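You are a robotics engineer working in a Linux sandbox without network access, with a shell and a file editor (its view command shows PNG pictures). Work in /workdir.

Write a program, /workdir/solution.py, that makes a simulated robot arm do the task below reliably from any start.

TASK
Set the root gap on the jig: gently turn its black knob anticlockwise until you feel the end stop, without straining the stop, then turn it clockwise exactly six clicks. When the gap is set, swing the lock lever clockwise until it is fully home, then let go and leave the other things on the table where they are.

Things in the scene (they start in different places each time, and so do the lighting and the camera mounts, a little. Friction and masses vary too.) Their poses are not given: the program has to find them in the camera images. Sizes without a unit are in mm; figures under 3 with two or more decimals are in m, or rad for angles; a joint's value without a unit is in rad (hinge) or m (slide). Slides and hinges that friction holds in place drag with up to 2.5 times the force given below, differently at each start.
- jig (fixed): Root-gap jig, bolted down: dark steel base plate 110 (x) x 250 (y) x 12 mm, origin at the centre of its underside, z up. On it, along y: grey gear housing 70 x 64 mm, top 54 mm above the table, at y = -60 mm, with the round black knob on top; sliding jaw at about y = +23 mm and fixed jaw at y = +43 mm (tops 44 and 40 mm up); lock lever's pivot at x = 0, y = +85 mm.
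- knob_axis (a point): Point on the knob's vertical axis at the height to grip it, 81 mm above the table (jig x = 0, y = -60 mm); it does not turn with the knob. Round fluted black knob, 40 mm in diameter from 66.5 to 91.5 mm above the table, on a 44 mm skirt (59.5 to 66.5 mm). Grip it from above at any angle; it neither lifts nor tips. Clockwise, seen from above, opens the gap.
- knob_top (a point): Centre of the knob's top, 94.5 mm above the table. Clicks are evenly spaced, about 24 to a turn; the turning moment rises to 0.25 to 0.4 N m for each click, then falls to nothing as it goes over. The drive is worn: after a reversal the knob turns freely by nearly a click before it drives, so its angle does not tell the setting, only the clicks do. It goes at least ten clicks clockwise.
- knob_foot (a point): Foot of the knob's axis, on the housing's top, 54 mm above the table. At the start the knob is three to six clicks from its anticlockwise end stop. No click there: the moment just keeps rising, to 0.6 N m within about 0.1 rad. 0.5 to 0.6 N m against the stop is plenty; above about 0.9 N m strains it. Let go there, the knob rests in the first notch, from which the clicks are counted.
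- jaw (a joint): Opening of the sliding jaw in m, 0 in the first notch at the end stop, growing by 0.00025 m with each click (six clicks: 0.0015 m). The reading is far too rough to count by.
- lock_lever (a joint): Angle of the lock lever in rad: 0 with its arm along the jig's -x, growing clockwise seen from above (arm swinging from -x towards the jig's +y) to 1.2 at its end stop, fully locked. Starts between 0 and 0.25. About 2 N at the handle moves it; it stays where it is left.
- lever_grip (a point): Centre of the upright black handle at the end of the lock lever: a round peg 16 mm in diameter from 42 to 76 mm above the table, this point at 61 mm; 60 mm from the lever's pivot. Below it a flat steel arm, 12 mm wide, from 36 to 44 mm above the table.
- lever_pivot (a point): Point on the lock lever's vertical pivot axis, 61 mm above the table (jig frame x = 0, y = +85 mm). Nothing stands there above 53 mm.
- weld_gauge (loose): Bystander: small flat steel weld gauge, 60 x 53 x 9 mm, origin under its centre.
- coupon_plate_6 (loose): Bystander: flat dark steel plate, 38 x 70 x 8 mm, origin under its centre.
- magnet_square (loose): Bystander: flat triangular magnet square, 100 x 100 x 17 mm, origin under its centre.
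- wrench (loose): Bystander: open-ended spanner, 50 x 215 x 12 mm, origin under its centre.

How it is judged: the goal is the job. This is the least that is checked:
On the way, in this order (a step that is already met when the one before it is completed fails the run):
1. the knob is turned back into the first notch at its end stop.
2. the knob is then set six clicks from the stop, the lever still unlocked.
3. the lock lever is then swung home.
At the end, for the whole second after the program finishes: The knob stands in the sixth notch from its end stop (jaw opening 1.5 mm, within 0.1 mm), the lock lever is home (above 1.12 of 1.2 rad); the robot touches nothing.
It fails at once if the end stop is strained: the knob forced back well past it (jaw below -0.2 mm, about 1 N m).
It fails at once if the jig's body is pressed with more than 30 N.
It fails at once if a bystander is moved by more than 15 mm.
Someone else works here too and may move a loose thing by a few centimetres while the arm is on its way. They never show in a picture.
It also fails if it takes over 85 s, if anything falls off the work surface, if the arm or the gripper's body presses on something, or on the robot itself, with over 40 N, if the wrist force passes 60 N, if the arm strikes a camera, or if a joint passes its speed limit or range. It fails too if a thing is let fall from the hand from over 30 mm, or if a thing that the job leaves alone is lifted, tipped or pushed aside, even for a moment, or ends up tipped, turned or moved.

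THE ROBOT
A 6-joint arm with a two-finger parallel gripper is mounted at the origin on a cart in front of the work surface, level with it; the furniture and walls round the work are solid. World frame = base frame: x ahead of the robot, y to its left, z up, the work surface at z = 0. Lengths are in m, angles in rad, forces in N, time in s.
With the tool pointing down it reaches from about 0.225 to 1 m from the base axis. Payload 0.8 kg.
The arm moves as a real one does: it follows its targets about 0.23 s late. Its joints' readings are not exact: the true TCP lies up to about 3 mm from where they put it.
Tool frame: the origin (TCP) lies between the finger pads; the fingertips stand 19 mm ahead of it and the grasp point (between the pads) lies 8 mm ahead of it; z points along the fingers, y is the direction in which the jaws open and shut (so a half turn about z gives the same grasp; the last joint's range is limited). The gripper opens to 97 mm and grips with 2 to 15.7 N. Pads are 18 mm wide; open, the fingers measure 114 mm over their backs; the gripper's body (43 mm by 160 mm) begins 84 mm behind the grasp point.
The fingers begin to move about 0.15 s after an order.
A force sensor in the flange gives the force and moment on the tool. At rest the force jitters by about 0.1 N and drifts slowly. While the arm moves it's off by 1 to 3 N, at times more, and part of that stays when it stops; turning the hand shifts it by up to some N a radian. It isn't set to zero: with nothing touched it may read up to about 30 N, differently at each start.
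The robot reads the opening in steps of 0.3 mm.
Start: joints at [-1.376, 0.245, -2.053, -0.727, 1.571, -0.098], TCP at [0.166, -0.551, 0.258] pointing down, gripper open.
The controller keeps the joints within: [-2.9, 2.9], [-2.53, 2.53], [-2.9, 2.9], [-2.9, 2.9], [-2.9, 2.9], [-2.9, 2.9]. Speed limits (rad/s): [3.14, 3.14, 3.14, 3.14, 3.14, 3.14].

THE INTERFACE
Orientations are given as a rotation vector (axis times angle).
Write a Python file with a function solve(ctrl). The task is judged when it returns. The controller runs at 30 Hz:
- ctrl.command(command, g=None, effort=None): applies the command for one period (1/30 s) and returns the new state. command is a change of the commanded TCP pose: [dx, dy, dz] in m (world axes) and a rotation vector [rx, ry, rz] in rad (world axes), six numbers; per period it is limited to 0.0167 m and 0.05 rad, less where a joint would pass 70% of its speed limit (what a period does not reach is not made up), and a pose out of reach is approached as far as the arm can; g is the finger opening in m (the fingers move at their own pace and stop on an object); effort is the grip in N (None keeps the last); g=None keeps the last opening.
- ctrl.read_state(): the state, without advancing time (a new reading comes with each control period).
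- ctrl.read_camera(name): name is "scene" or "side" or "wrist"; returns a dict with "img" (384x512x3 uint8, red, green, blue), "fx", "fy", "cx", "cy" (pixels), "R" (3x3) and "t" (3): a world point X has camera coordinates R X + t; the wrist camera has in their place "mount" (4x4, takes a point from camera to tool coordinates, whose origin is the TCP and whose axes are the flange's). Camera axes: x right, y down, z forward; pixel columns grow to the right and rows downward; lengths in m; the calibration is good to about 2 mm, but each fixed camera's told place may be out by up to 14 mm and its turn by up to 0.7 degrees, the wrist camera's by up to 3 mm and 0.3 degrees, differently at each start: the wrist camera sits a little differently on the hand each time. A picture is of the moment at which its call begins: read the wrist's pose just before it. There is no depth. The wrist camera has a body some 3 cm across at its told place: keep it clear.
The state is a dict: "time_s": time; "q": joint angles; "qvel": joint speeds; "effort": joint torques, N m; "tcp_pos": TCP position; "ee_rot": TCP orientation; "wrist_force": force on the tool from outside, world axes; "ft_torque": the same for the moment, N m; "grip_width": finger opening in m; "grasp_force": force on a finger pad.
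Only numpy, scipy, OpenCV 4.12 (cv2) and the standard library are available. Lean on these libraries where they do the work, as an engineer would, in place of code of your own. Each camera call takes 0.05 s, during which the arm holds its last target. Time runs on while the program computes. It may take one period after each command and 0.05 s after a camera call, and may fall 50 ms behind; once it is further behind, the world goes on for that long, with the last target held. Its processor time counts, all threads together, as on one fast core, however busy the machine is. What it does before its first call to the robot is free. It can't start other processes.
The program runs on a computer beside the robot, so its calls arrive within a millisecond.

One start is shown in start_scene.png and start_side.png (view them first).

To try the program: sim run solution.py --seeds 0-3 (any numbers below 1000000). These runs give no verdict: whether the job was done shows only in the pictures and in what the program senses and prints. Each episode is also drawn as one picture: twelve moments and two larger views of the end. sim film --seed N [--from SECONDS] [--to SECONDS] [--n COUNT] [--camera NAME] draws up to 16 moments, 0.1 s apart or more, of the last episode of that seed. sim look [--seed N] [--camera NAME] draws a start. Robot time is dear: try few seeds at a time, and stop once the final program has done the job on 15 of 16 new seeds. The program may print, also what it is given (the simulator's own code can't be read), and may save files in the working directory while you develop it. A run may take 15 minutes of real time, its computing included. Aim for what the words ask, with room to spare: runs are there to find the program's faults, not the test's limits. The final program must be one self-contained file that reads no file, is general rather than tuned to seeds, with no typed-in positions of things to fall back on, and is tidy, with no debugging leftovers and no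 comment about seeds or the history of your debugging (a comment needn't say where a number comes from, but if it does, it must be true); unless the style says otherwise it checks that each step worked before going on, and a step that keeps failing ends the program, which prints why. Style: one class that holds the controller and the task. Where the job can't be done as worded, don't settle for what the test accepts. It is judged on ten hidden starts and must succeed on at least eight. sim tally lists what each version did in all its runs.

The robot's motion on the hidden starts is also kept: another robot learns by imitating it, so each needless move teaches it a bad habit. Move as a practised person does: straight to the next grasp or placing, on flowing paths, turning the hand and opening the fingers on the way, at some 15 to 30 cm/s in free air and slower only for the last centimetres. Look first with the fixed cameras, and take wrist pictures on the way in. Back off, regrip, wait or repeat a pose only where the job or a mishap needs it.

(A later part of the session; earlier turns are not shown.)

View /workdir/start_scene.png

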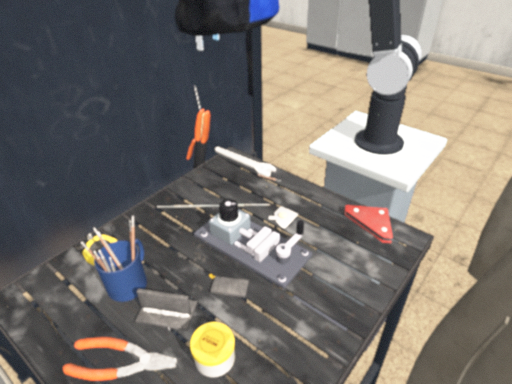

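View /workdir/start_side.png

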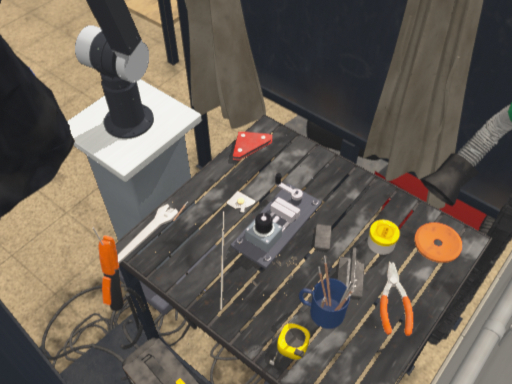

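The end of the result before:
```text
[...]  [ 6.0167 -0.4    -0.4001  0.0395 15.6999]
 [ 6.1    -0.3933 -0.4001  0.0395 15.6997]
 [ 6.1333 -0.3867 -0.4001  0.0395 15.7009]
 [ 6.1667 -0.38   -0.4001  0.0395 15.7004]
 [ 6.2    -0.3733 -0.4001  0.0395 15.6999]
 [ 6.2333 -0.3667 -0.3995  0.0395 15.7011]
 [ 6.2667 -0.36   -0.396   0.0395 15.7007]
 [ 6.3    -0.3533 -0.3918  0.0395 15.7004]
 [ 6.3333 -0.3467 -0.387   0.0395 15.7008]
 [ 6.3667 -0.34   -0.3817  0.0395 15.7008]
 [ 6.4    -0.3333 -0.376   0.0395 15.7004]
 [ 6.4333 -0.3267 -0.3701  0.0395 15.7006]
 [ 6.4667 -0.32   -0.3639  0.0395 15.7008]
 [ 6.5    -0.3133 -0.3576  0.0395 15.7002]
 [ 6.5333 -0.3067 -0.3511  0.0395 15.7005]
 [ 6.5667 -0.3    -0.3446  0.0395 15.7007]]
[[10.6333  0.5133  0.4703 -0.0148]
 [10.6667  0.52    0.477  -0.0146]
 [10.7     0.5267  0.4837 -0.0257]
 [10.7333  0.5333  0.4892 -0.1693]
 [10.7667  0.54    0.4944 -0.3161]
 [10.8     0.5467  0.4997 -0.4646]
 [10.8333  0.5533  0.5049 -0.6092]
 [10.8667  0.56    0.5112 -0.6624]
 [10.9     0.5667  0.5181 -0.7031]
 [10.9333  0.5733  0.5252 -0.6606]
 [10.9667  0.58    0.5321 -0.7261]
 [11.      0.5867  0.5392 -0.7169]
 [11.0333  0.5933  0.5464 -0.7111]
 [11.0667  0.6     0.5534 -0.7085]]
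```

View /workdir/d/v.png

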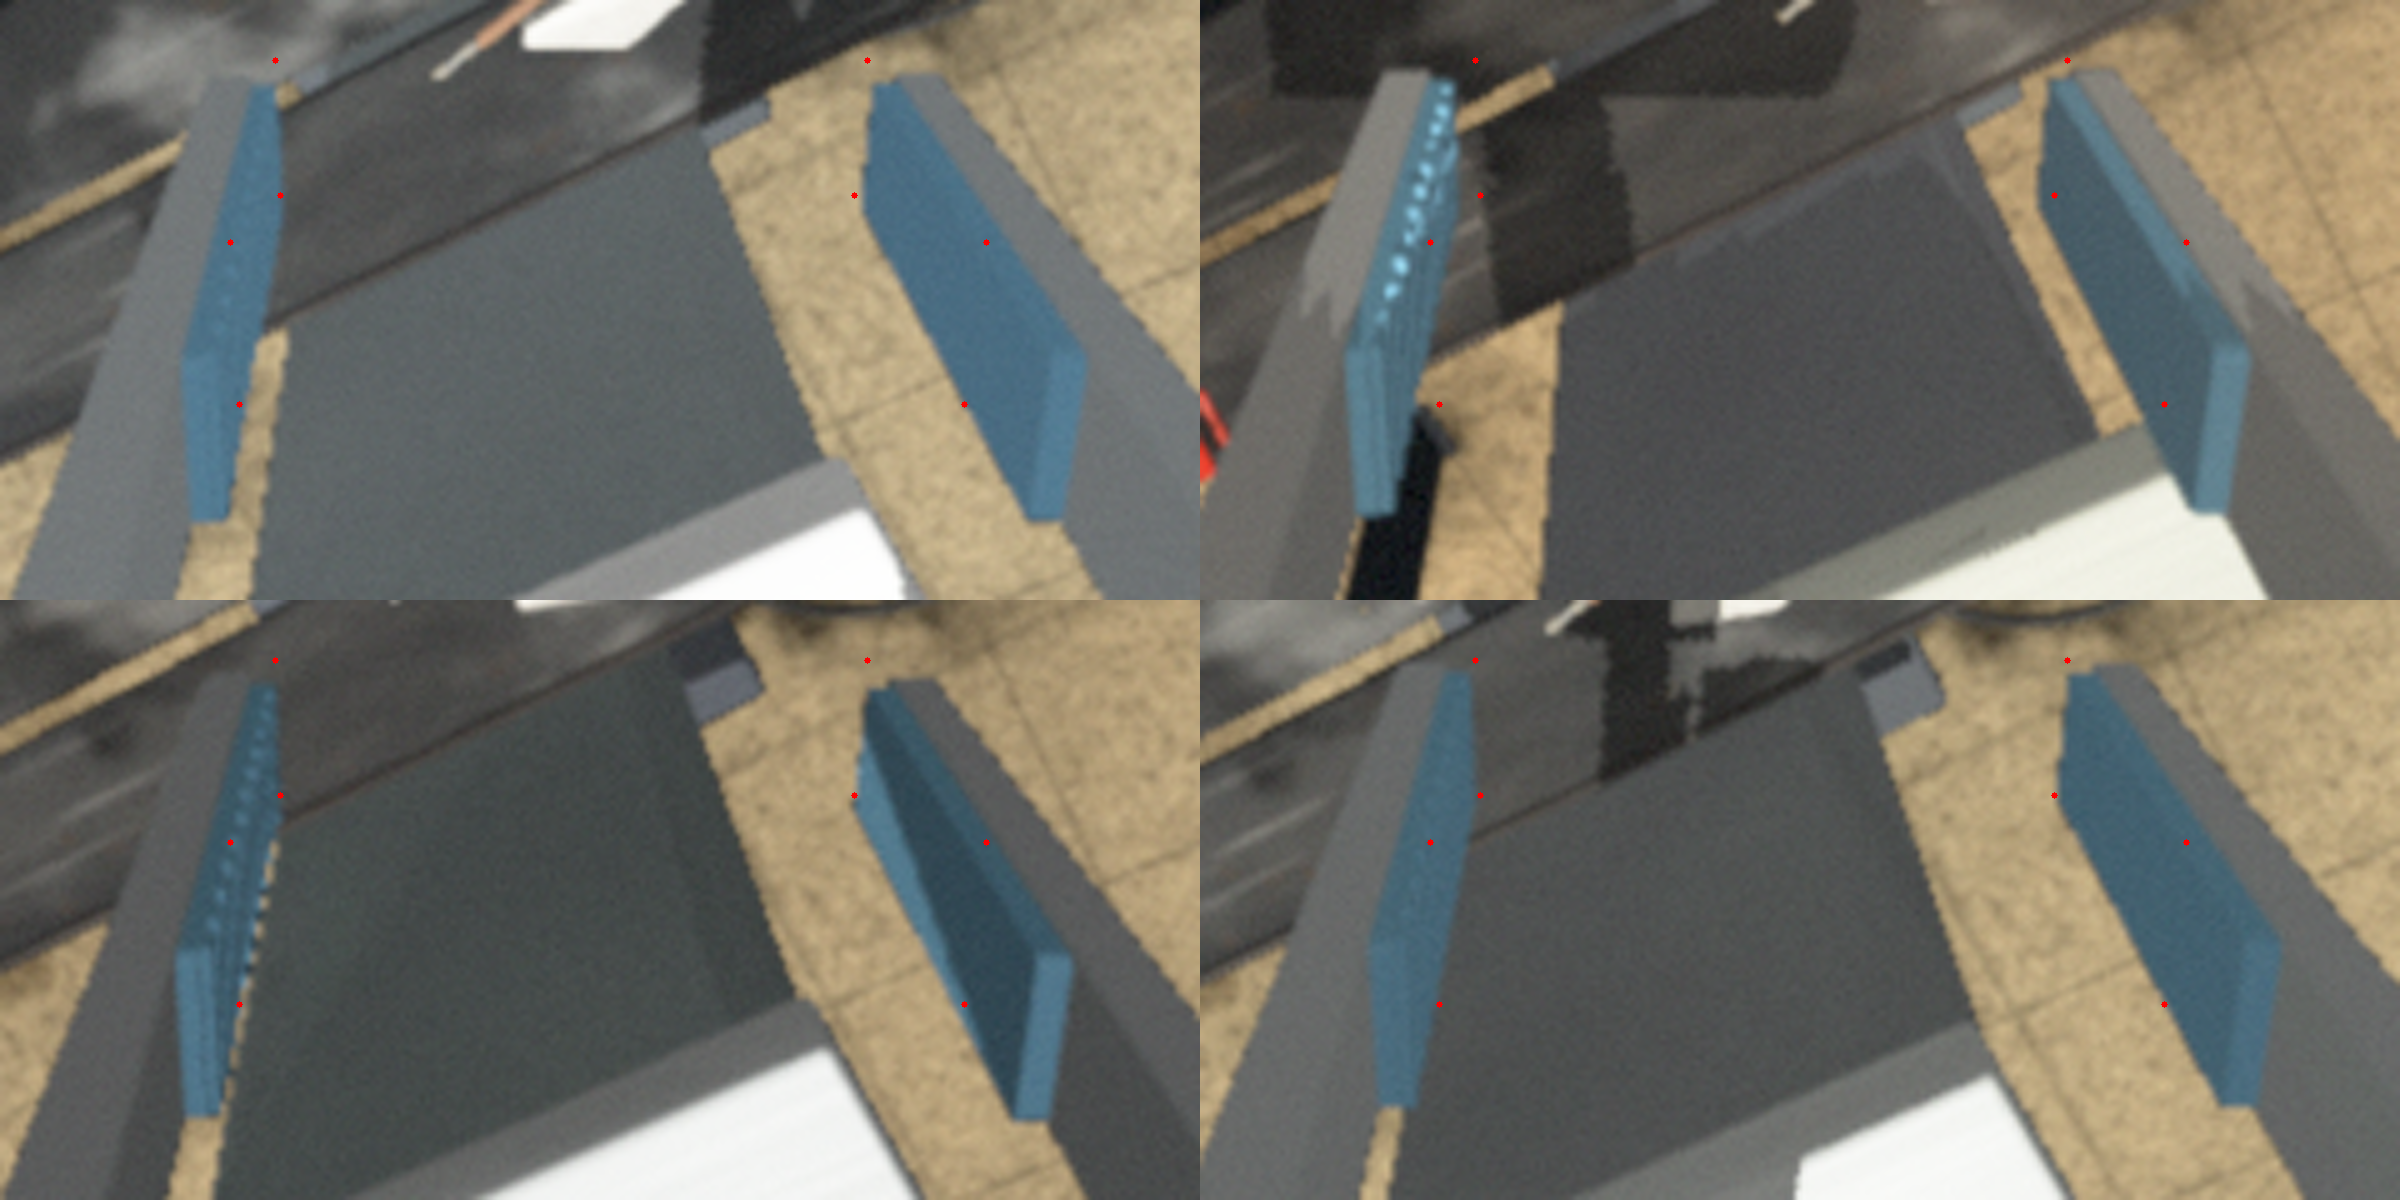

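```bash
cd /workdir; cat > cal.py <<'E'
from u import *
from vis import *
from scipy.optimize import least_squares
import itertools
def blobs(img):
    f=cv2.GaussianBlur(img,(3,3),0).astype(float);m=((f[...,2]-f[...,0])>.22*f[...,2])&(f[...,1]>(f[...,0]+f[...,2])/2)
    n,lab,st,ce=cv2.connectedComponentsWithStats(m.astype('u1'));o=[]
    for side in (0,1):
        c=[i for i in range(1,n) if 230<ce[i,1]<330 and ((150<ce[i,0]<250),(300<ce[i,0]<420))[side]];i=max(c,key=lambda i:st[i,4])
        o.append(feat(cv2.moments((lab==i).astype('u1'))))
    return np.array(o)
def feat(m): return [m['m10']/m['m00'],m['m01']/m['m00'],(m['mu20']/m['m00'])**.5,(m['mu02']/m['m00'])**.5,m['m00']/100]
def model(c,w,d,g):
    M=c['mount'];o=[]
    for sg in(-1,1):
        P=np.array(list(itertools.product((-g[0],g[0]),(sg*w/2,sg*(w/2+g[1])),(g[2],g[3]))));p=(P-M[:3,3]-d)@M[:3,:3]
        uv=p[:,:2]/p[:,2:]*c['fx']+[c['cx'],c['cy']];o.append(feat(cv2.moments(cv2.convexHull(uv.astype('f4')))))
    return np.array(o)
import glob
D=[]
for n in ['0cce21f3']+[f[2:-4] for f in sorted(glob.glob('d/????????.pkl')) if '0cce' not in f]:
    log,pics=pickle.load(open(f'd/{n}.pkl','rb'));D.append([(c,s['grip_width'],blobs(c['img'])) for n,s,c in pics[2:5] if n=='wrist'])
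def res(x):
    x=x*1e-3;return np.concatenate([(model(c,w,x[4+3*i:7+3*i],x[:4])-b).ravel() for i,d in enumerate(D) for c,w,b in d]+[x[4:]*1e3*.2])
r=least_squares(res,np.r_[8,3.5,-37,17,np.ones(3*len(D))*.1],diff_step=1e-2);print(r.x[:4],r.x[4:].reshape(-1,3),np.std(r.fun));G=r.x[:4]*1e-3
log,pics=pickle.load(open('d/ex0.pkl','rb'))
for i in (7,8,9,10,15,16,18,20):
    n,s,c=pics[i];b=blobs(c['img'])
    d=least_squares(lambda d:(model(c,s['grip_width'],(d-10)*1e-3,G)-b)[:,:2].ravel(),np.ones(3)*10,diff_step=1e-2).x-10
    o=[]
    for k in(0,1):
        c2=dict(c);c2['mount']=c['mount'].copy();c2['mount'][:3,3]+=d*1e-3*k;v=View(c2,s)
        a=v.find(lambda a:knob_shape(),[0],np.array([.604,-.148]),.006,KNOB_TOP,.015,.00025);o.append(a[1]*1e3)
    print(i,d,*o)
E
python3 cal.py
```

```text
[  8.2315   3.0412 -33.1084  17.035 ] [[ 1.2348 -0.504   0.236 ]
 [ 2.0327  0.0796 -0.7388]
 [-0.1803  0.2768  0.2669]
 [ 1.519   2.3642 -0.5085]] 0.47351172107261247
7 [ 1.0677 -0.5909  0.231 ] [ 605.5 -145.5] [ 606.5  -145.75]
8 [ 1.3441 -0.585   0.1631] [ 604.  -146.5] [ 605.5  -146.75]
9 [ 1.5194 -0.4936 -0.1663] [ 603.25 -147.  ] [ 604.75 -147.  ]
10 [ 1.5471 -0.5033 -0.2442] [ 603.25 -147.  ] [ 604.75 -147.25]
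15 [ 1.64   -0.3853 -0.1422] [ 603.  -147.5] [ 604.5  -147.75]
16 [ 1.6665 -0.5939 -0.4322] [ 605.25 -150.  ] [ 604.75 -148.5 ]
18 [ 1.6898 -0.5173 -0.1715] [ 603.25 -148.  ] [ 605. -148.]
20 [ 1.4882 -0.5822 -0.0675] [ 603.75 -148.25] [ 605.25 -147.5 ]
```

```bash
cd /workdir; cat > solution.py <<'E'
"""Set the jig's root gap six clicks from its end stop, then swing the lock lever home."""
from itertools import product

import cv2
import numpy as np
from scipy.interpolate import BPoly
from scipy.optimize import least_squares
from scipy.spatial.transform import Rotation

cv2.setNumThreads(1)

DT = 1 / 30
UP = np.array([0.0, 0.0, 1.0, 0.0])  # A pose is (x, y, z, yaw), the tool pointing down.

# The hand (m, N).
GRASP_AHEAD = 0.008
PAD_X, PAD_THICKNESS, PAD_Z = (-0.0082, 0.0082), 0.003, (-0.0331, 0.017)  # Blue part, as seen.
FIRM_GRIP, LIGHT_GRIP = 15.7, 10.0

# The jig, in its own frame (m, rad).
KNOB, PIVOT = np.array([0.0, -0.060]), np.array([0.0, 0.085])
KNOB_TOP, KNOB_GRIP_Z, KNOB_DIAMETER = 0.0945, 0.081, 0.040
LEVER_TOP, LEVER_LENGTH, LEVER_TRAVEL, LEVER_LOCKED = 0.044, 0.060, 1.2, 1.15
PEG_GRIP_Z, PEG_DIAMETER = 0.062, 0.016
TABLE_SHADE = 70

# Turning the knob (rad, rad/s, N m).
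CLICKS, FEWEST_TO_STOP, MOST_TO_STOP = 6, 3, 6
PITCH = 2 * np.pi / 24
ANTICLOCKWISE, CLOCKWISE = 1, -1
TURN_RATE, CREEP_RATE = 0.35, 0.06
FREE_MOMENT, LOADED_MOMENT, STOP_MOMENT, MOST_MOMENT = 0.06, 0.10, 0.38, 0.80


class StepFailed(Exception):
    """A step's check did not pass."""


def turn(angle):
    c, s = np.cos(angle), np.sin(angle)
    return np.array([[c, -s], [s, c]])


def heading(angle):
    return np.array([np.cos(angle), np.sin(angle)])


def bearing(vector):
    return np.arctan2(vector[1], vector[0])


def wrap(angle, period=2 * np.pi):
    return (angle + period / 2) % period - period / 2


def disc(centre, diameter):
    return centre + diameter / 2 * heading(np.linspace(0, 2 * np.pi, 24, endpoint=False)).T


def box(centre, size):
    return centre + np.array([[-1, -1], [1, -1], [1, 1], [-1, 1]]) * np.array(size) / 2


# A shape is a list of upright prisms, lowest first: (outline, bottom, top, side shade, top shade).
def knob_shape(_angle=0.0):
    """The knob about its axis."""
    return [(disc(0, 0.044), 0.0595, 0.0665, 25, 30),
            (disc(0, KNOB_DIAMETER), 0.0665, 0.0915, 25, 45),
            (disc(0, 0.0125), 0.093, KNOB_TOP, 200, 240)]


def lever_shape(angle):
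    """The lever about its pivot, its arm at this heading, with a margin of background."""
    margin = box([0.026, 0], [0.096, 0.036]) @ turn(angle).T
    arm = box([LEVER_LENGTH / 2, 0], [LEVER_LENGTH, 0.012]) @ turn(angle).T
    return [(margin, LEVER_TOP, LEVER_TOP, 100, 100),
            (disc(0, 0.040), LEVER_TOP, LEVER_TOP, 100, 100),
            (disc(0, 0.028), 0.012, 0.036, 110, 110),
            (arm, 0.036, LEVER_TOP, 140, 235),
            (disc(0, 0.028), LEVER_TOP, 0.0475, 140, 235),
            (disc(0, 0.008), 0.0475, 0.053, 80, 120),
            (disc(LEVER_LENGTH * heading(angle), PEG_DIAMETER), LEVER_TOP, 0.076, 20, 35)]


def jig_shape(yaw):
    """The whole jig about its origin, the lever still open, with a margin of table."""
    parts = [(box(0, [0.140, 0.280]), 0.0, 0.0, TABLE_SHADE, TABLE_SHADE),
             (box(0, [0.110, 0.250]), 0.0, 0.012, 70, 115),
             (box([0, 0.043], [0.068, 0.016]), 0.012, 0.040, 150, 235),
             (box([0, 0.023], [0.065, 0.017]), 0.012, 0.044, 150, 235),
             (box(KNOB, [0.070, 0.064]), 0.012, 0.054, 130, 205),
             (disc(KNOB, 0.054), 0.054, 0.056, 200, 240)]
    parts += [(outline + PIVOT, *rest) for outline, *rest in lever_shape(np.pi - 0.125)[2:]]
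    parts += [(outline + KNOB, *rest) for outline, *rest in knob_shape()]
    return [(outline @ turn(yaw).T, *rest) for outline, *rest in parts]


def lens_matrix(shot):
    return np.array([[shot["fx"], 0, shot["cx"]], [0, shot["fy"], shot["cy"]], [0, 0, 1]])


def mount_error(shot, opening):
    """The wrist camera's shift from its told place, from where it sees the pads; None if unclear."""
    mount, lens = shot["mount"], lens_matrix(shot)

    def outline(side, shift):
        sides = side * opening / 2, side * (opening / 2 + PAD_THICKNESS)
        corners = np.array(list(product(PAD_X, sides, PAD_Z)))
        rays = (corners - mount[:3, 3] - shift) @ mount[:3, :3] @ lens.T
        return cv2.convexHull((rays[:, :2] / rays[:, 2:]).astype(np.float32))

    def centroid(figure):
        moments = cv2.moments(figure)
        return np.array([moments["m10"], moments["m01"]]) / moments["m00"]

    red, green, blue = cv2.split(cv2.GaussianBlur(shot["img"], (3, 3), 0).astype(np.float32))
    pad_colour = (red < 0.78 * blue) & (2 * green > red + blue)
    seen = {}
    for side in (-1, 1):
        expected = outline(side, 0.0)
        near = cv2.fillConvexPoly(np.zeros(red.shape, np.uint8), expected.astype(np.int32), 1)
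        pad = cv2.dilate(near, np.ones((19, 19))) & pad_colour
        if not 0.8 < pad.sum() / cv2.contourArea(expected) < 1.2:
            return None
        seen[side] = centroid(pad)

    def misfit(shift):
        return np.concatenate([centroid(outline(side, shift)) - seen[side] for side in seen])

    def slopes(shift):
        return np.transpose([misfit(shift + step) - misfit(shift) for step in np.eye(3) * 1e-3]) / 1e-3

    shift = least_squares(misfit, np.zeros(3), slopes, max_nfev=4).x
    return shift if np.linalg.norm(shift) < 0.006 else None


class View:
    """One picture with its camera's pose; finds shapes by matching them in a plan view."""

    def __init__(self, shot, rot, eye):
        self.projection = lens_matrix(shot) @ np.c_[rot, -rot @ eye]
        self.eye = eye
        self.grey = cv2.cvtColor(shot["img"], cv2.COLOR_RGB2GRAY)

    def plan(self, centre, height, half, pixel):
        """The picture laid onto a level plane: 2 * half + 1 pixels square, columns along x."""
        x0, y0 = centre - half * pixel
        plane = np.array([[pixel, 0, x0], [0, pixel, y0], [0, 0, height], [0, 0, 1]])
        return cv2.warpPerspective(self.grey, self.projection @ plane, (2 * half + 1,) * 2,
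                                   flags=cv2.INTER_LINEAR | cv2.WARP_INVERSE_MAP,
                                   borderValue=TABLE_SHADE)

    def draw(self, shape, centre, height, half, pixel):
        """How a shape standing at centre would look in that plan view; zero around it."""
        image = np.zeros((2 * half + 1,) * 2, np.uint8)
        foot = self.eye[:2] - centre
        for outline, bottom, top, side_shade, top_shade in shape:
            low, high = (foot + (outline - foot) * (self.eye[2] - height) / (self.eye[2] - z)
                         for z in (bottom, top))
            for points, shade in ((np.vstack([low, high]), side_shade), (high, top_shade)):
                corners = np.round((points / pixel + half) * 16).astype(np.int32)
                cv2.fillConvexPoly(image, cv2.convexHull(corners), shade, cv2.LINE_8, 4)
        return image

    def find(self, shape_at, angles, guess, reach, height, radius, pixel):
        """Best (correlation, place, angle) of shape_at(angle) within reach of the guess."""
        half, slack = round(radius / pixel), round(reach / pixel)
        plan = self.plan(guess, height, half + slack, pixel)
        found = []
        for angle in angles:
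            fine = self.draw(shape_at(angle), guess, height, 3 * half + 1, pixel / 3)
            template = cv2.resize(fine, None, fx=1 / 3, fy=1 / 3, interpolation=cv2.INTER_AREA)
            mask = cv2.erode(fine, np.ones((3, 3)))[1::3, 1::3]
            scores = cv2.matchTemplate(plan, template, cv2.TM_CCOEFF_NORMED, mask=mask)
            scores[~(np.abs(scores) <= 1)] = 0
            _, score, _, spot = cv2.minMaxLoc(scores)
            found.append((score, guess + (np.array(spot) - slack) * pixel, angle))
        return max(found, key=lambda match: match[0])

    def find_lever(self, pivot, reach, angle, spread):
        """(correlation, pivot, arm heading) of the lever, near the given ones."""
        angles = angle + np.arange(-spread, spread + 0.01, 0.06)
        _, pivot, angle = self.find(lever_shape, angles, pivot, reach, LEVER_TOP, 0.074, 0.002)
        angles = angle + np.linspace(-0.04, 0.04, 5)
        return self.find(lever_shape, angles, pivot, 0.002, LEVER_TOP, 0.074, 0.001)


class ClickFeel:
    """Reads one turn of the knob from the hand's travel and the moment that resists it."""

    def __init__(self, zero):
        self.zero = zero            # The sensor's reading with no load; it drifts as the hand turns.
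        self.travel = self.moment = 0.0
        self.contacts = 0           # Clicks (or the stop) met so far.
        self.onset = -np.inf        # Travel at which the latest of them began to resist.
        self.last_free = 0.0
        self.furthest_loaded = -np.inf

    def update(self, travel, reading):
        drift = 0.25 * abs(travel - self.travel)
        self.travel, self.moment = travel, reading - self.zero
        if abs(self.moment) < FREE_MOMENT:
            self.zero += np.clip(self.moment, -drift, drift)
            self.last_free = travel
        elif self.moment > LOADED_MOMENT:
            # The moment can dip and return within one click, so a new one must come after a gap.
            if self.free_run > 0.05 and self.depth > 0.75 * PITCH:
                self.contacts += 1
                self.onset = self.last_free
            self.furthest_loaded = max(self.furthest_loaded, travel)

    @property
    def depth(self):
        return self.travel - self.onset

    @property
    def free_run(self):
        return self.travel - self.furthest_loaded

    @property
    def steep(self):
        """A sticking click can reach the stop's moment, but the stop is three times as stiff."""
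        return self.depth < 0.045 and self.moment > 0.2 + 11 * self.depth


class RootGapTask:
    """The controller and the job."""

    def __init__(self, ctrl):
        self.ctrl = ctrl
        self.state = ctrl.read_state()
        self.yaw = bearing(self.hand[:, 0])
        self.target = np.r_[self.state["tcp_pos"], self.yaw]
        self.mount_errors = []
        self.moment_zero = 0.0
        self.knob = self.pivot = self.lever_heading = None
        self.knob_seen = self.lever_seen = False

    def run(self):
        try:
            self.find_jig()
            self.attempt(self.grip_knob, self.back_away)
            self.attempt(self.set_gap)
            self.attempt(self.lock_lever, self.back_away)
            print("Gap set six clicks from the stop; lever locked.")
        except StepFailed as failure:
            print(f"Gave up: {failure}")
            self.back_away()

    def attempt(self, step, recover=None):
        """Do a step, and once more if it fails."""
        try:
            step()
        except StepFailed as failure:
            print(f"Trying again: {failure}")
            if recover:
                recover()
            step()

    # Moving

    @property
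    def hand(self):
        return Rotation.from_rotvec(self.state["ee_rot"]).as_matrix()

    def step(self, pose, opening=None, effort=None):
        change = pose - self.target
        self.target = np.array(pose)
        self.state = self.ctrl.command([*change[:3], 0.0, 0.0, change[3]], opening, effort)
        self.yaw += wrap(bearing(self.hand[:, 0]) - self.yaw)

    def hold(self, seconds):
        for _ in range(round(seconds / DT)):
            self.step(self.target)

    def glide(self, points, opening=None, goal=None, looks=()):
        """Follow a Bezier curve through free air.

        looks holds (distance still to go, action) pairs, furthest first. The actions may
        change goal(), towards which the rest of the curve is then eased.
        """
        curve = BPoly(np.array([self.target, *points])[:, None], [0, 1])(np.linspace(0, 1, 200))
        along = np.r_[0, np.cumsum(np.linalg.norm(np.diff(curve[:, :3], axis=0), axis=1))]
        looks, shift, done, speed = list(looks), np.zeros(4), 0.0, 0.0
        unloaded = self.state["wrist_force"][2]
        while done < along[-1]:
            speed = min(speed + 0.7 * DT, 0.28, np.sqrt(0.5 * (along[-1] - done)) + 0.005)
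            done += speed * DT
            if goal:
                shift += 0.2 * (goal() - curve[-1] - shift)
            self.step(np.array([np.interp(done, along, axis) for axis in curve.T]) + shift, opening)
            if points[-1][2] < self.target[2] and self.state["wrist_force"][2] - unloaded > 12:
                self.step(np.r_[self.state["tcp_pos"], self.yaw])
                raise StepFailed("the fingers met something on the way down")
            if looks and along[-1] - done < looks[0][0]:
                looks.pop(0)[1]()

    def settle(self):
        for _ in range(20):
            if np.linalg.norm(self.state["tcp_pos"] - self.target[:3]) < 0.002:
                return
            self.step(self.target)

    def close_on(self, name, width, effort):
        for _ in range(45):
            self.step(self.target, 0.0, effort)
            if self.state["grasp_force"] > 0.9 * effort:
                break
        if abs(self.state["grip_width"] - width) > 0.003:
            raise StepFailed(f"gripped {self.state['grip_width'] * 1000:.0f} mm, not the {name}")

    def release(self):
        clear = min(self.state["grip_width"] + 0.004, 0.09)
        for _ in range(30):
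            self.step(self.target, min(clear + 0.016, 0.097))
            if self.state["grip_width"] >= clear:
                return

    def back_away(self):
        self.release()
        if self.target[2] < 0.18:
            self.glide([self.target + (0.19 - self.target[2]) * UP])
            self.settle()

    # Looking

    def fixed_view(self, name):
        shot = self.ctrl.read_camera(name)
        return View(shot, shot["R"], -shot["R"].T @ shot["t"])

    def wrist_view(self, calibrate=False):
        self.state = self.ctrl.read_state()
        shot = self.ctrl.read_camera("wrist")
        if calibrate and (error := mount_error(shot, self.state["grip_width"])) is not None:
            self.mount_errors.append(error)
        place = shot["mount"][:3, 3] + (np.median(self.mount_errors, 0) if self.mount_errors else 0)
        return View(shot, (self.hand @ shot["mount"][:3, :3]).T,
                    self.state["tcp_pos"] + self.hand @ place)

    def find_jig(self):
        """Search the reachable table in one fixed camera and confirm in both."""
        views = [self.fixed_view(name) for name in ("side", "scene")]
        for view in views:
            _, place, yaw = view.find(jig_shape, np.arange(-np.pi, np.pi, np.pi / 16),
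                                      np.array([0.6, 0.0]), 0.35, 0.045, 0.15, 0.007)
            fits = [each.find(jig_shape, yaw + np.linspace(-0.15, 0.15, 7), place,
                              0.045, 0.045, 0.15, 0.003) for each in views]
            scores, places, yaws = zip(*fits)
            if np.mean(scores) > 0.65:
                place, yaw = np.mean(places, 0), np.mean(yaws)
                self.knob, self.pivot = place + turn(yaw) @ KNOB, place + turn(yaw) @ PIVOT
                self.lever_heading = yaw + np.pi - 0.125
                return
        raise StepFailed("the fixed cameras do not show the jig")

    def look_at_knob(self):
        view = self.wrist_view(calibrate=True)
        reach = 0.006 if self.knob_seen else 0.035
        _, place, _ = view.find(knob_shape, [0], self.knob, reach, KNOB_TOP, 0.017, 0.001)
        score, place, _ = view.find(knob_shape, [0], place, 0.002, KNOB_TOP, 0.015, 0.00025)
        if score > 0.65:
            if not self.lever_seen:
                self.pivot = self.pivot + place - self.knob
            self.knob, self.knob_seen = place, True
        return view

    def look_at_lever(self, view=None):
        """Update the lever's pivot and heading; False if the picture does not show it."""
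        reach, spread = (0.006, 0.12) if self.lever_seen else (0.016, 0.3)
        score, pivot, angle = (view or self.wrist_view()).find_lever(
            self.pivot, reach, self.lever_heading, spread)
        if score > 0.6:
            self.pivot, self.lever_heading, self.lever_seen = pivot, angle, True
        return score > 0.6

    # The knob

    def grip_knob(self):
        yaw = bearing(self.knob)

        def goal():
            return np.r_[self.knob, KNOB_GRIP_Z + GRASP_AHEAD, yaw]

        def last_look():
            self.look_at_knob()
            if not self.knob_seen:
                raise StepFailed("the wrist camera does not show the knob")

        points = [goal()]
        if np.linalg.norm(self.target[:2] - self.knob) > 0.1:
            # Draw the hand in as it swings round, clear of what hangs and stands beside the table.
            drawn_in = np.r_[0.27 * heading(bearing(self.target)), self.target[2:]]
            inside = np.r_[0.33 * heading(yaw - 0.2), self.target[2], yaw]
            points = [drawn_in, inside, goal() + 0.16 * UP, goal() + 0.11 * UP, goal()]
        self.glide(points, KNOB_DIAMETER + 0.024, goal,
                   [(0.15, lambda: self.look_at_lever(self.look_at_knob())), (0.06, last_look)])
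        self.settle()
        self.moment_zero = self.state["ft_torque"][2]
        self.close_on("knob", KNOB_DIAMETER, FIRM_GRIP)

    def set_gap(self):
        self.turn_to_stop()
        self.turn_clicks()

    def turning(self, sense):
        """Turn the knob: yields its feel and the commanded travel, to be sent the next travel."""
        feel, start, commanded = ClickFeel(-sense * self.moment_zero), self.yaw, 0.0
        while True:
            commanded = yield feel
E
python3 - <<'E'
s=open('solution.py').read()
s=s[:s.index('    def turning(')]
s=s.replace('''    def __init__(self, zero):
        self.zero = zero            # The sensor's reading with no load; it drifts as the hand turns.
        self.travel = self.moment = 0.0
''','''    def __init__(self, sense, start, zero):
        self.sense, self.start = sense, start
        self.zero = zero            # The sensor's reading with no load; it drifts as the hand turns.
        self.commanded = self.travel = self.moment = 0.0
''').replace('''        self.furthest_loaded = -np.inf

    def update(self, travel, reading):
        drift = 0.25 * abs(travel - self.travel)
        self.travel, self.moment = travel, reading - self.zero
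        if abs(self.moment) < FREE_MOMENT:
            self.zero += np.clip(self.moment, -drift, drift)
''','''        self.furthest_loaded = -np.inf
        self.eased_at = []          # Travels at which it held fast and the hand eased off.

    def update(self, yaw, reading):
        travel = self.sense * (yaw - self.start)
        drift = 0.25 * abs(travel - self.travel)
        self.travel, self.moment = travel, self.sense * (self.zero - reading)
        if abs(self.moment) < FREE_MOMENT:
            self.zero += np.clip(reading - self.zero, -drift, drift)
''').replace('''                self.onset = self.last_free
''','''                self.onset, self.eased_at = self.last_free, []
''').replace('''        return self.depth < 0.045 and self.moment > 0.2 + 11 * self.depth
''','''        return self.depth < 0.045 and self.moment > 0.2 + 11 * self.depth

    @property
    def held_fast(self):
        """It has resisted for longer than any click, so the pads are slipping, or too hard."""
        pushed = self.travel - max([self.onset, *self.eased_at])
        return self.moment > MOST_MOMENT or (self.moment > LOADED_MOMENT and pushed > PITCH)

    @property
    def lost(self):
        """It has run free past where the next click was due."""
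        return self.travel - max(self.furthest_loaded, 0.0) > 1.25 * PITCH
''')
s+='''    def twist(self, feel, travel):
        """One period of turning the knob towards this travel."""
        feel.commanded = travel
        self.step(np.r_[self.target[:3], feel.start + feel.sense * travel])
        feel.update(self.yaw, self.state["ft_torque"][2])
        self.moment_zero = feel.zero
        if feel.lost:
            raise StepFailed("the knob turns without clicking")
        if abs(self.state["q"][5]) > 2.7 and feel.sense * self.state["q"][5] < 0:
            raise StepFailed("the wrist is at the end of its range")

    def ease_off(self, feel):
        """Unload a click that sticks, so that it can be taken afresh."""
        feel.eased_at.append(feel.travel)
        for travel in np.linspace(feel.travel - 0.03, feel.travel - 0.14, 10):
            self.twist(feel, travel)

    def turn_to_stop(self):
        """Turn anticlockwise, creeping up to each place where the end stop may be."""
        feel = ClickFeel(ANTICLOCKWISE, self.target[3], self.moment_zero)
        while feel.contacts <= MOST_TO_STOP + 2:
            due = max(feel.onset + PITCH - 0.025, feel.furthest_loaded + 0.10)
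            nearing = feel.contacts >= FEWEST_TO_STOP and feel.commanded > due
            testing = feel.contacts > FEWEST_TO_STOP and feel.depth < 0.02
            self.twist(feel, feel.commanded + (CREEP_RATE if nearing or testing else TURN_RATE) * DT)
            if feel.steep:
                lean = feel.travel + (0.55 - feel.moment) / 27
                for _ in range(7):
                    self.twist(feel, lean)
                if feel.moment > STOP_MOMENT:
                    return
            elif feel.held_fast:
                if len(feel.eased_at) == 2:
                    return
                self.ease_off(feel)
        raise StepFailed("no end stop was felt")

    def turn_clicks(self):
        """Turn clockwise over the clicks and stop in the slack after the last."""
        feel = ClickFeel(CLOCKWISE, self.target[3], self.moment_zero)
        while feel.contacts < CLICKS or feel.free_run < 0.05 or feel.depth < 0.16:
            travel = feel.commanded + TURN_RATE * DT
            if feel.contacts == CLICKS:
                travel = min(travel, max(feel.onset + 0.19, feel.furthest_loaded + 0.08))
            self.twist(feel, travel)
            if feel.contacts > CLICKS:
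                raise StepFailed("the knob went on into a seventh click")
            if feel.held_fast:
                if len(feel.eased_at) == 3:
                    raise StepFailed(f"click {feel.contacts} will not go over")
                self.ease_off(feel)

    # The lever

    @property
    def lever_angle(self):
        """The lever's angle on the jig, whose y axis runs from the knob to the pivot."""
        return wrap(bearing(self.pivot - self.knob) + np.pi / 2 - self.lever_heading)

    def peg_pose(self, lever_heading, yaw):
        return np.r_[self.pivot + LEVER_LENGTH * heading(lever_heading), PEG_GRIP_Z + GRASP_AHEAD, yaw]

    def lock_lever(self):
        self.grip_peg()
        self.swing_home()
        self.release()
        self.glide([self.target + 0.08 * UP])
        self.hold(0.2)
        if not self.look_at_lever():
            raise StepFailed("the wrist camera does not show the lever")
        if self.lever_angle < LEVER_LOCKED:
            raise StepFailed(f"the lever stands at {self.lever_angle:.2f} rad, short of home")

    def grip_peg(self):
        # The jaws shut across the arm, the way round that keeps the wrist mid-range in the swing.
        middle = bearing(self.pivot) + LEVER_TRAVEL / 2
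        yaw = middle + wrap(self.lever_heading - middle, np.pi)

        def goal():
            return self.peg_pose(self.lever_heading, yaw)

        def last_look():
            if not self.look_at_lever() and not self.lever_seen:
                raise StepFailed("the wrist camera does not show the lever")

        points = [goal() + 0.05 * UP, goal()]
        if self.state["grasp_force"] > 1:
            self.release()
            points = [self.target + 0.045 * UP, self.target + 0.08 * UP, goal() + 0.10 * UP, *points]
        self.glide(points, None, goal, [(0.10, lambda: self.step(self.target, PEG_DIAMETER + 0.024)),
                                        (0.06, last_look)])
        self.settle()
        self.close_on("lever's handle", PEG_DIAMETER, LIGHT_GRIP)

    def swing_home(self):
        """Carry the handle round its arc, the hand turning with it, until its stop is felt."""
        start, first_heading, to_home = self.target, self.lever_heading, LEVER_TRAVEL - self.lever_angle
        centre = start[:2] - LEVER_LENGTH * heading(first_heading)
        swung, rate, pushes = 0.0, 0.0, []

        def swing_to(angle):
            self.step(np.r_[centre + LEVER_LENGTH * heading(first_heading - angle), start[2], start[3] - angle])

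        while swung < to_home + 0.12:
            rate = min(rate + 5 * DT, 1.5, np.sqrt(4 * max(to_home - 0.07 - swung, 0)) + 0.13)
            swung += rate * DT
            swing_to(swung)
            self.lever_heading = first_heading - (start[3] - self.yaw)
            if start[3] - self.yaw > to_home - 0.25:
                pushes.append(self.state["wrist_force"][:2] @ heading(self.lever_heading + np.pi / 2))
            if len(pushes) > 6 and np.mean(pushes[-2:]) - np.median(pushes[:-2]) > 4:
                swing_to(start[3] - self.yaw)
                return


def solve(ctrl):
    RootGapTask(ctrl).run()
'''
open('solution.py','w').write(s)
E
cat > dbg.py <<'E'


def _trace(cls, name, f):
    o = getattr(cls, name)
    def w(self, *a, **k):
        r = o(self, *a, **k); f(self, r, *a); return r
    setattr(cls, name, w)
np.set_printoptions(precision=4, suppress=True)
_trace(View, 'find', lambda s, r, sh, *a: a[-1] in (.003, .00025) and print(' ', sh.__name__, '%.2f' % r[0], r[1], '%.2f' % r[2]))
_trace(View, 'find_lever', lambda s, r, *a: print('  lever %.2f' % r[0], r[1], '%.3f' % r[2]))
_F = []
_trace(ClickFeel, '__init__', lambda s, r, *a: _F.append(s))
T = RootGapTask
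_trace(T, 'grip_knob', lambda s, r: print('gripped %.1f' % s.state['time_s'], np.array(s.mount_errors).ravel() * 1e3, 'lever %.2f' % s.lever_angle))
_trace(T, 'turn_to_stop', lambda s, r: print('stop %.1f' % s.state['time_s'], _F[-1].contacts - 1, 'clicks m %.2f depth %.3f' % (_F[-1].moment, _F[-1].depth)))
_trace(T, 'turn_clicks', lambda s, r: print('set %.1f' % s.state['time_s'], 'travel %.2f' % _F[-1].travel))
_trace(T, 'ease_off', lambda s, r, f: print('EASE %.1f' % s.state['time_s']))
_trace(T, 'swing_home', lambda s, r: print('home %.1f' % s.state['time_s'], '%.3f' % s.lever_angle))
_trace(T, 'lock_lever', lambda s, r: print('seen %.3f' % s.lever_angle))
E
cat solution.py dbg.py wrap.py > dev.py; sim run dev.py --seeds 1-2 | tee out.txt; python3 pl.py ab81445c
```

View /workdir/d/p.png

```text
seed 1: ran (22.24 s, 0.11 s of it while the program computed)
  peaks (forces smoothed over 0.04 s; joint_speed as a share of its limit): {'wrist_N': 16.02, 'joint_speed': 0.5}
  printed:
      jig_shape 0.88 [ 0.575 -0.014] 0.34
      jig_shape 0.83 [ 0.587 -0.002] 0.34
      knob_shape 0.90 [ 0.5942 -0.0633] 0.00
      lever 0.92 [0.5424 0.0723] 3.279
      knob_shape 0.90 [ 0.5937 -0.064 ] 0.00
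    gripped 4.8 [ 1.1595  2.2119 -0.4311  1.4883  2.3341 -0.7861] lever 0.22
    stop 9.7 4 clicks m 0.56 depth 0.014
    set 14.9 travel 1.72
      lever 0.73 [0.5434 0.0723] 3.319
    home 19.7 1.256
      lever 0.93 [0.5434 0.0723] 2.299
    seen 1.196
    Gap set six clicks from the stop; lever locked.
    log e3c59c18
seed 2: ran (24.65 s, 0.12 s of it while the program computed)
  peaks (forces smoothed over 0.04 s; joint_speed as a share of its limit): {'wrist_N': 22.02, 'joint_speed': 0.5}
  printed:
      jig_shape 0.78 [ 0.565 -0.098] -0.29
      jig_shape 0.79 [ 0.556 -0.086] -0.34
      knob_shape 0.88 [ 0.5348 -0.163 ] 0.00
      lever 0.88 [ 0.5811 -0.0263] 2.739
      knob_shape 0.87 [ 0.534  -0.1635] 0.00
    gripped 4.4 [ 2.156  -0.1108 -0.6188  2.1478  0.0309 -0.8691] lever 0.07
    stop 11.9 5 clicks m 0.53 depth 0.021
    set 17.2 travel 1.76
      lever 0.88 [ 0.5801 -0.0253] 2.759
    home 22.1 1.263
      lever 0.85 [ 0.5801 -0.0253] 1.617
    seen 1.203
    Gap set six clicks from the stop; lever locked.
    log b1390b66
seed 1 drawn, picture: /workdir/pics/film_13_1.png
seed 2 drawn, picture: /workdir/pics/film_13_2.png
2 run
```

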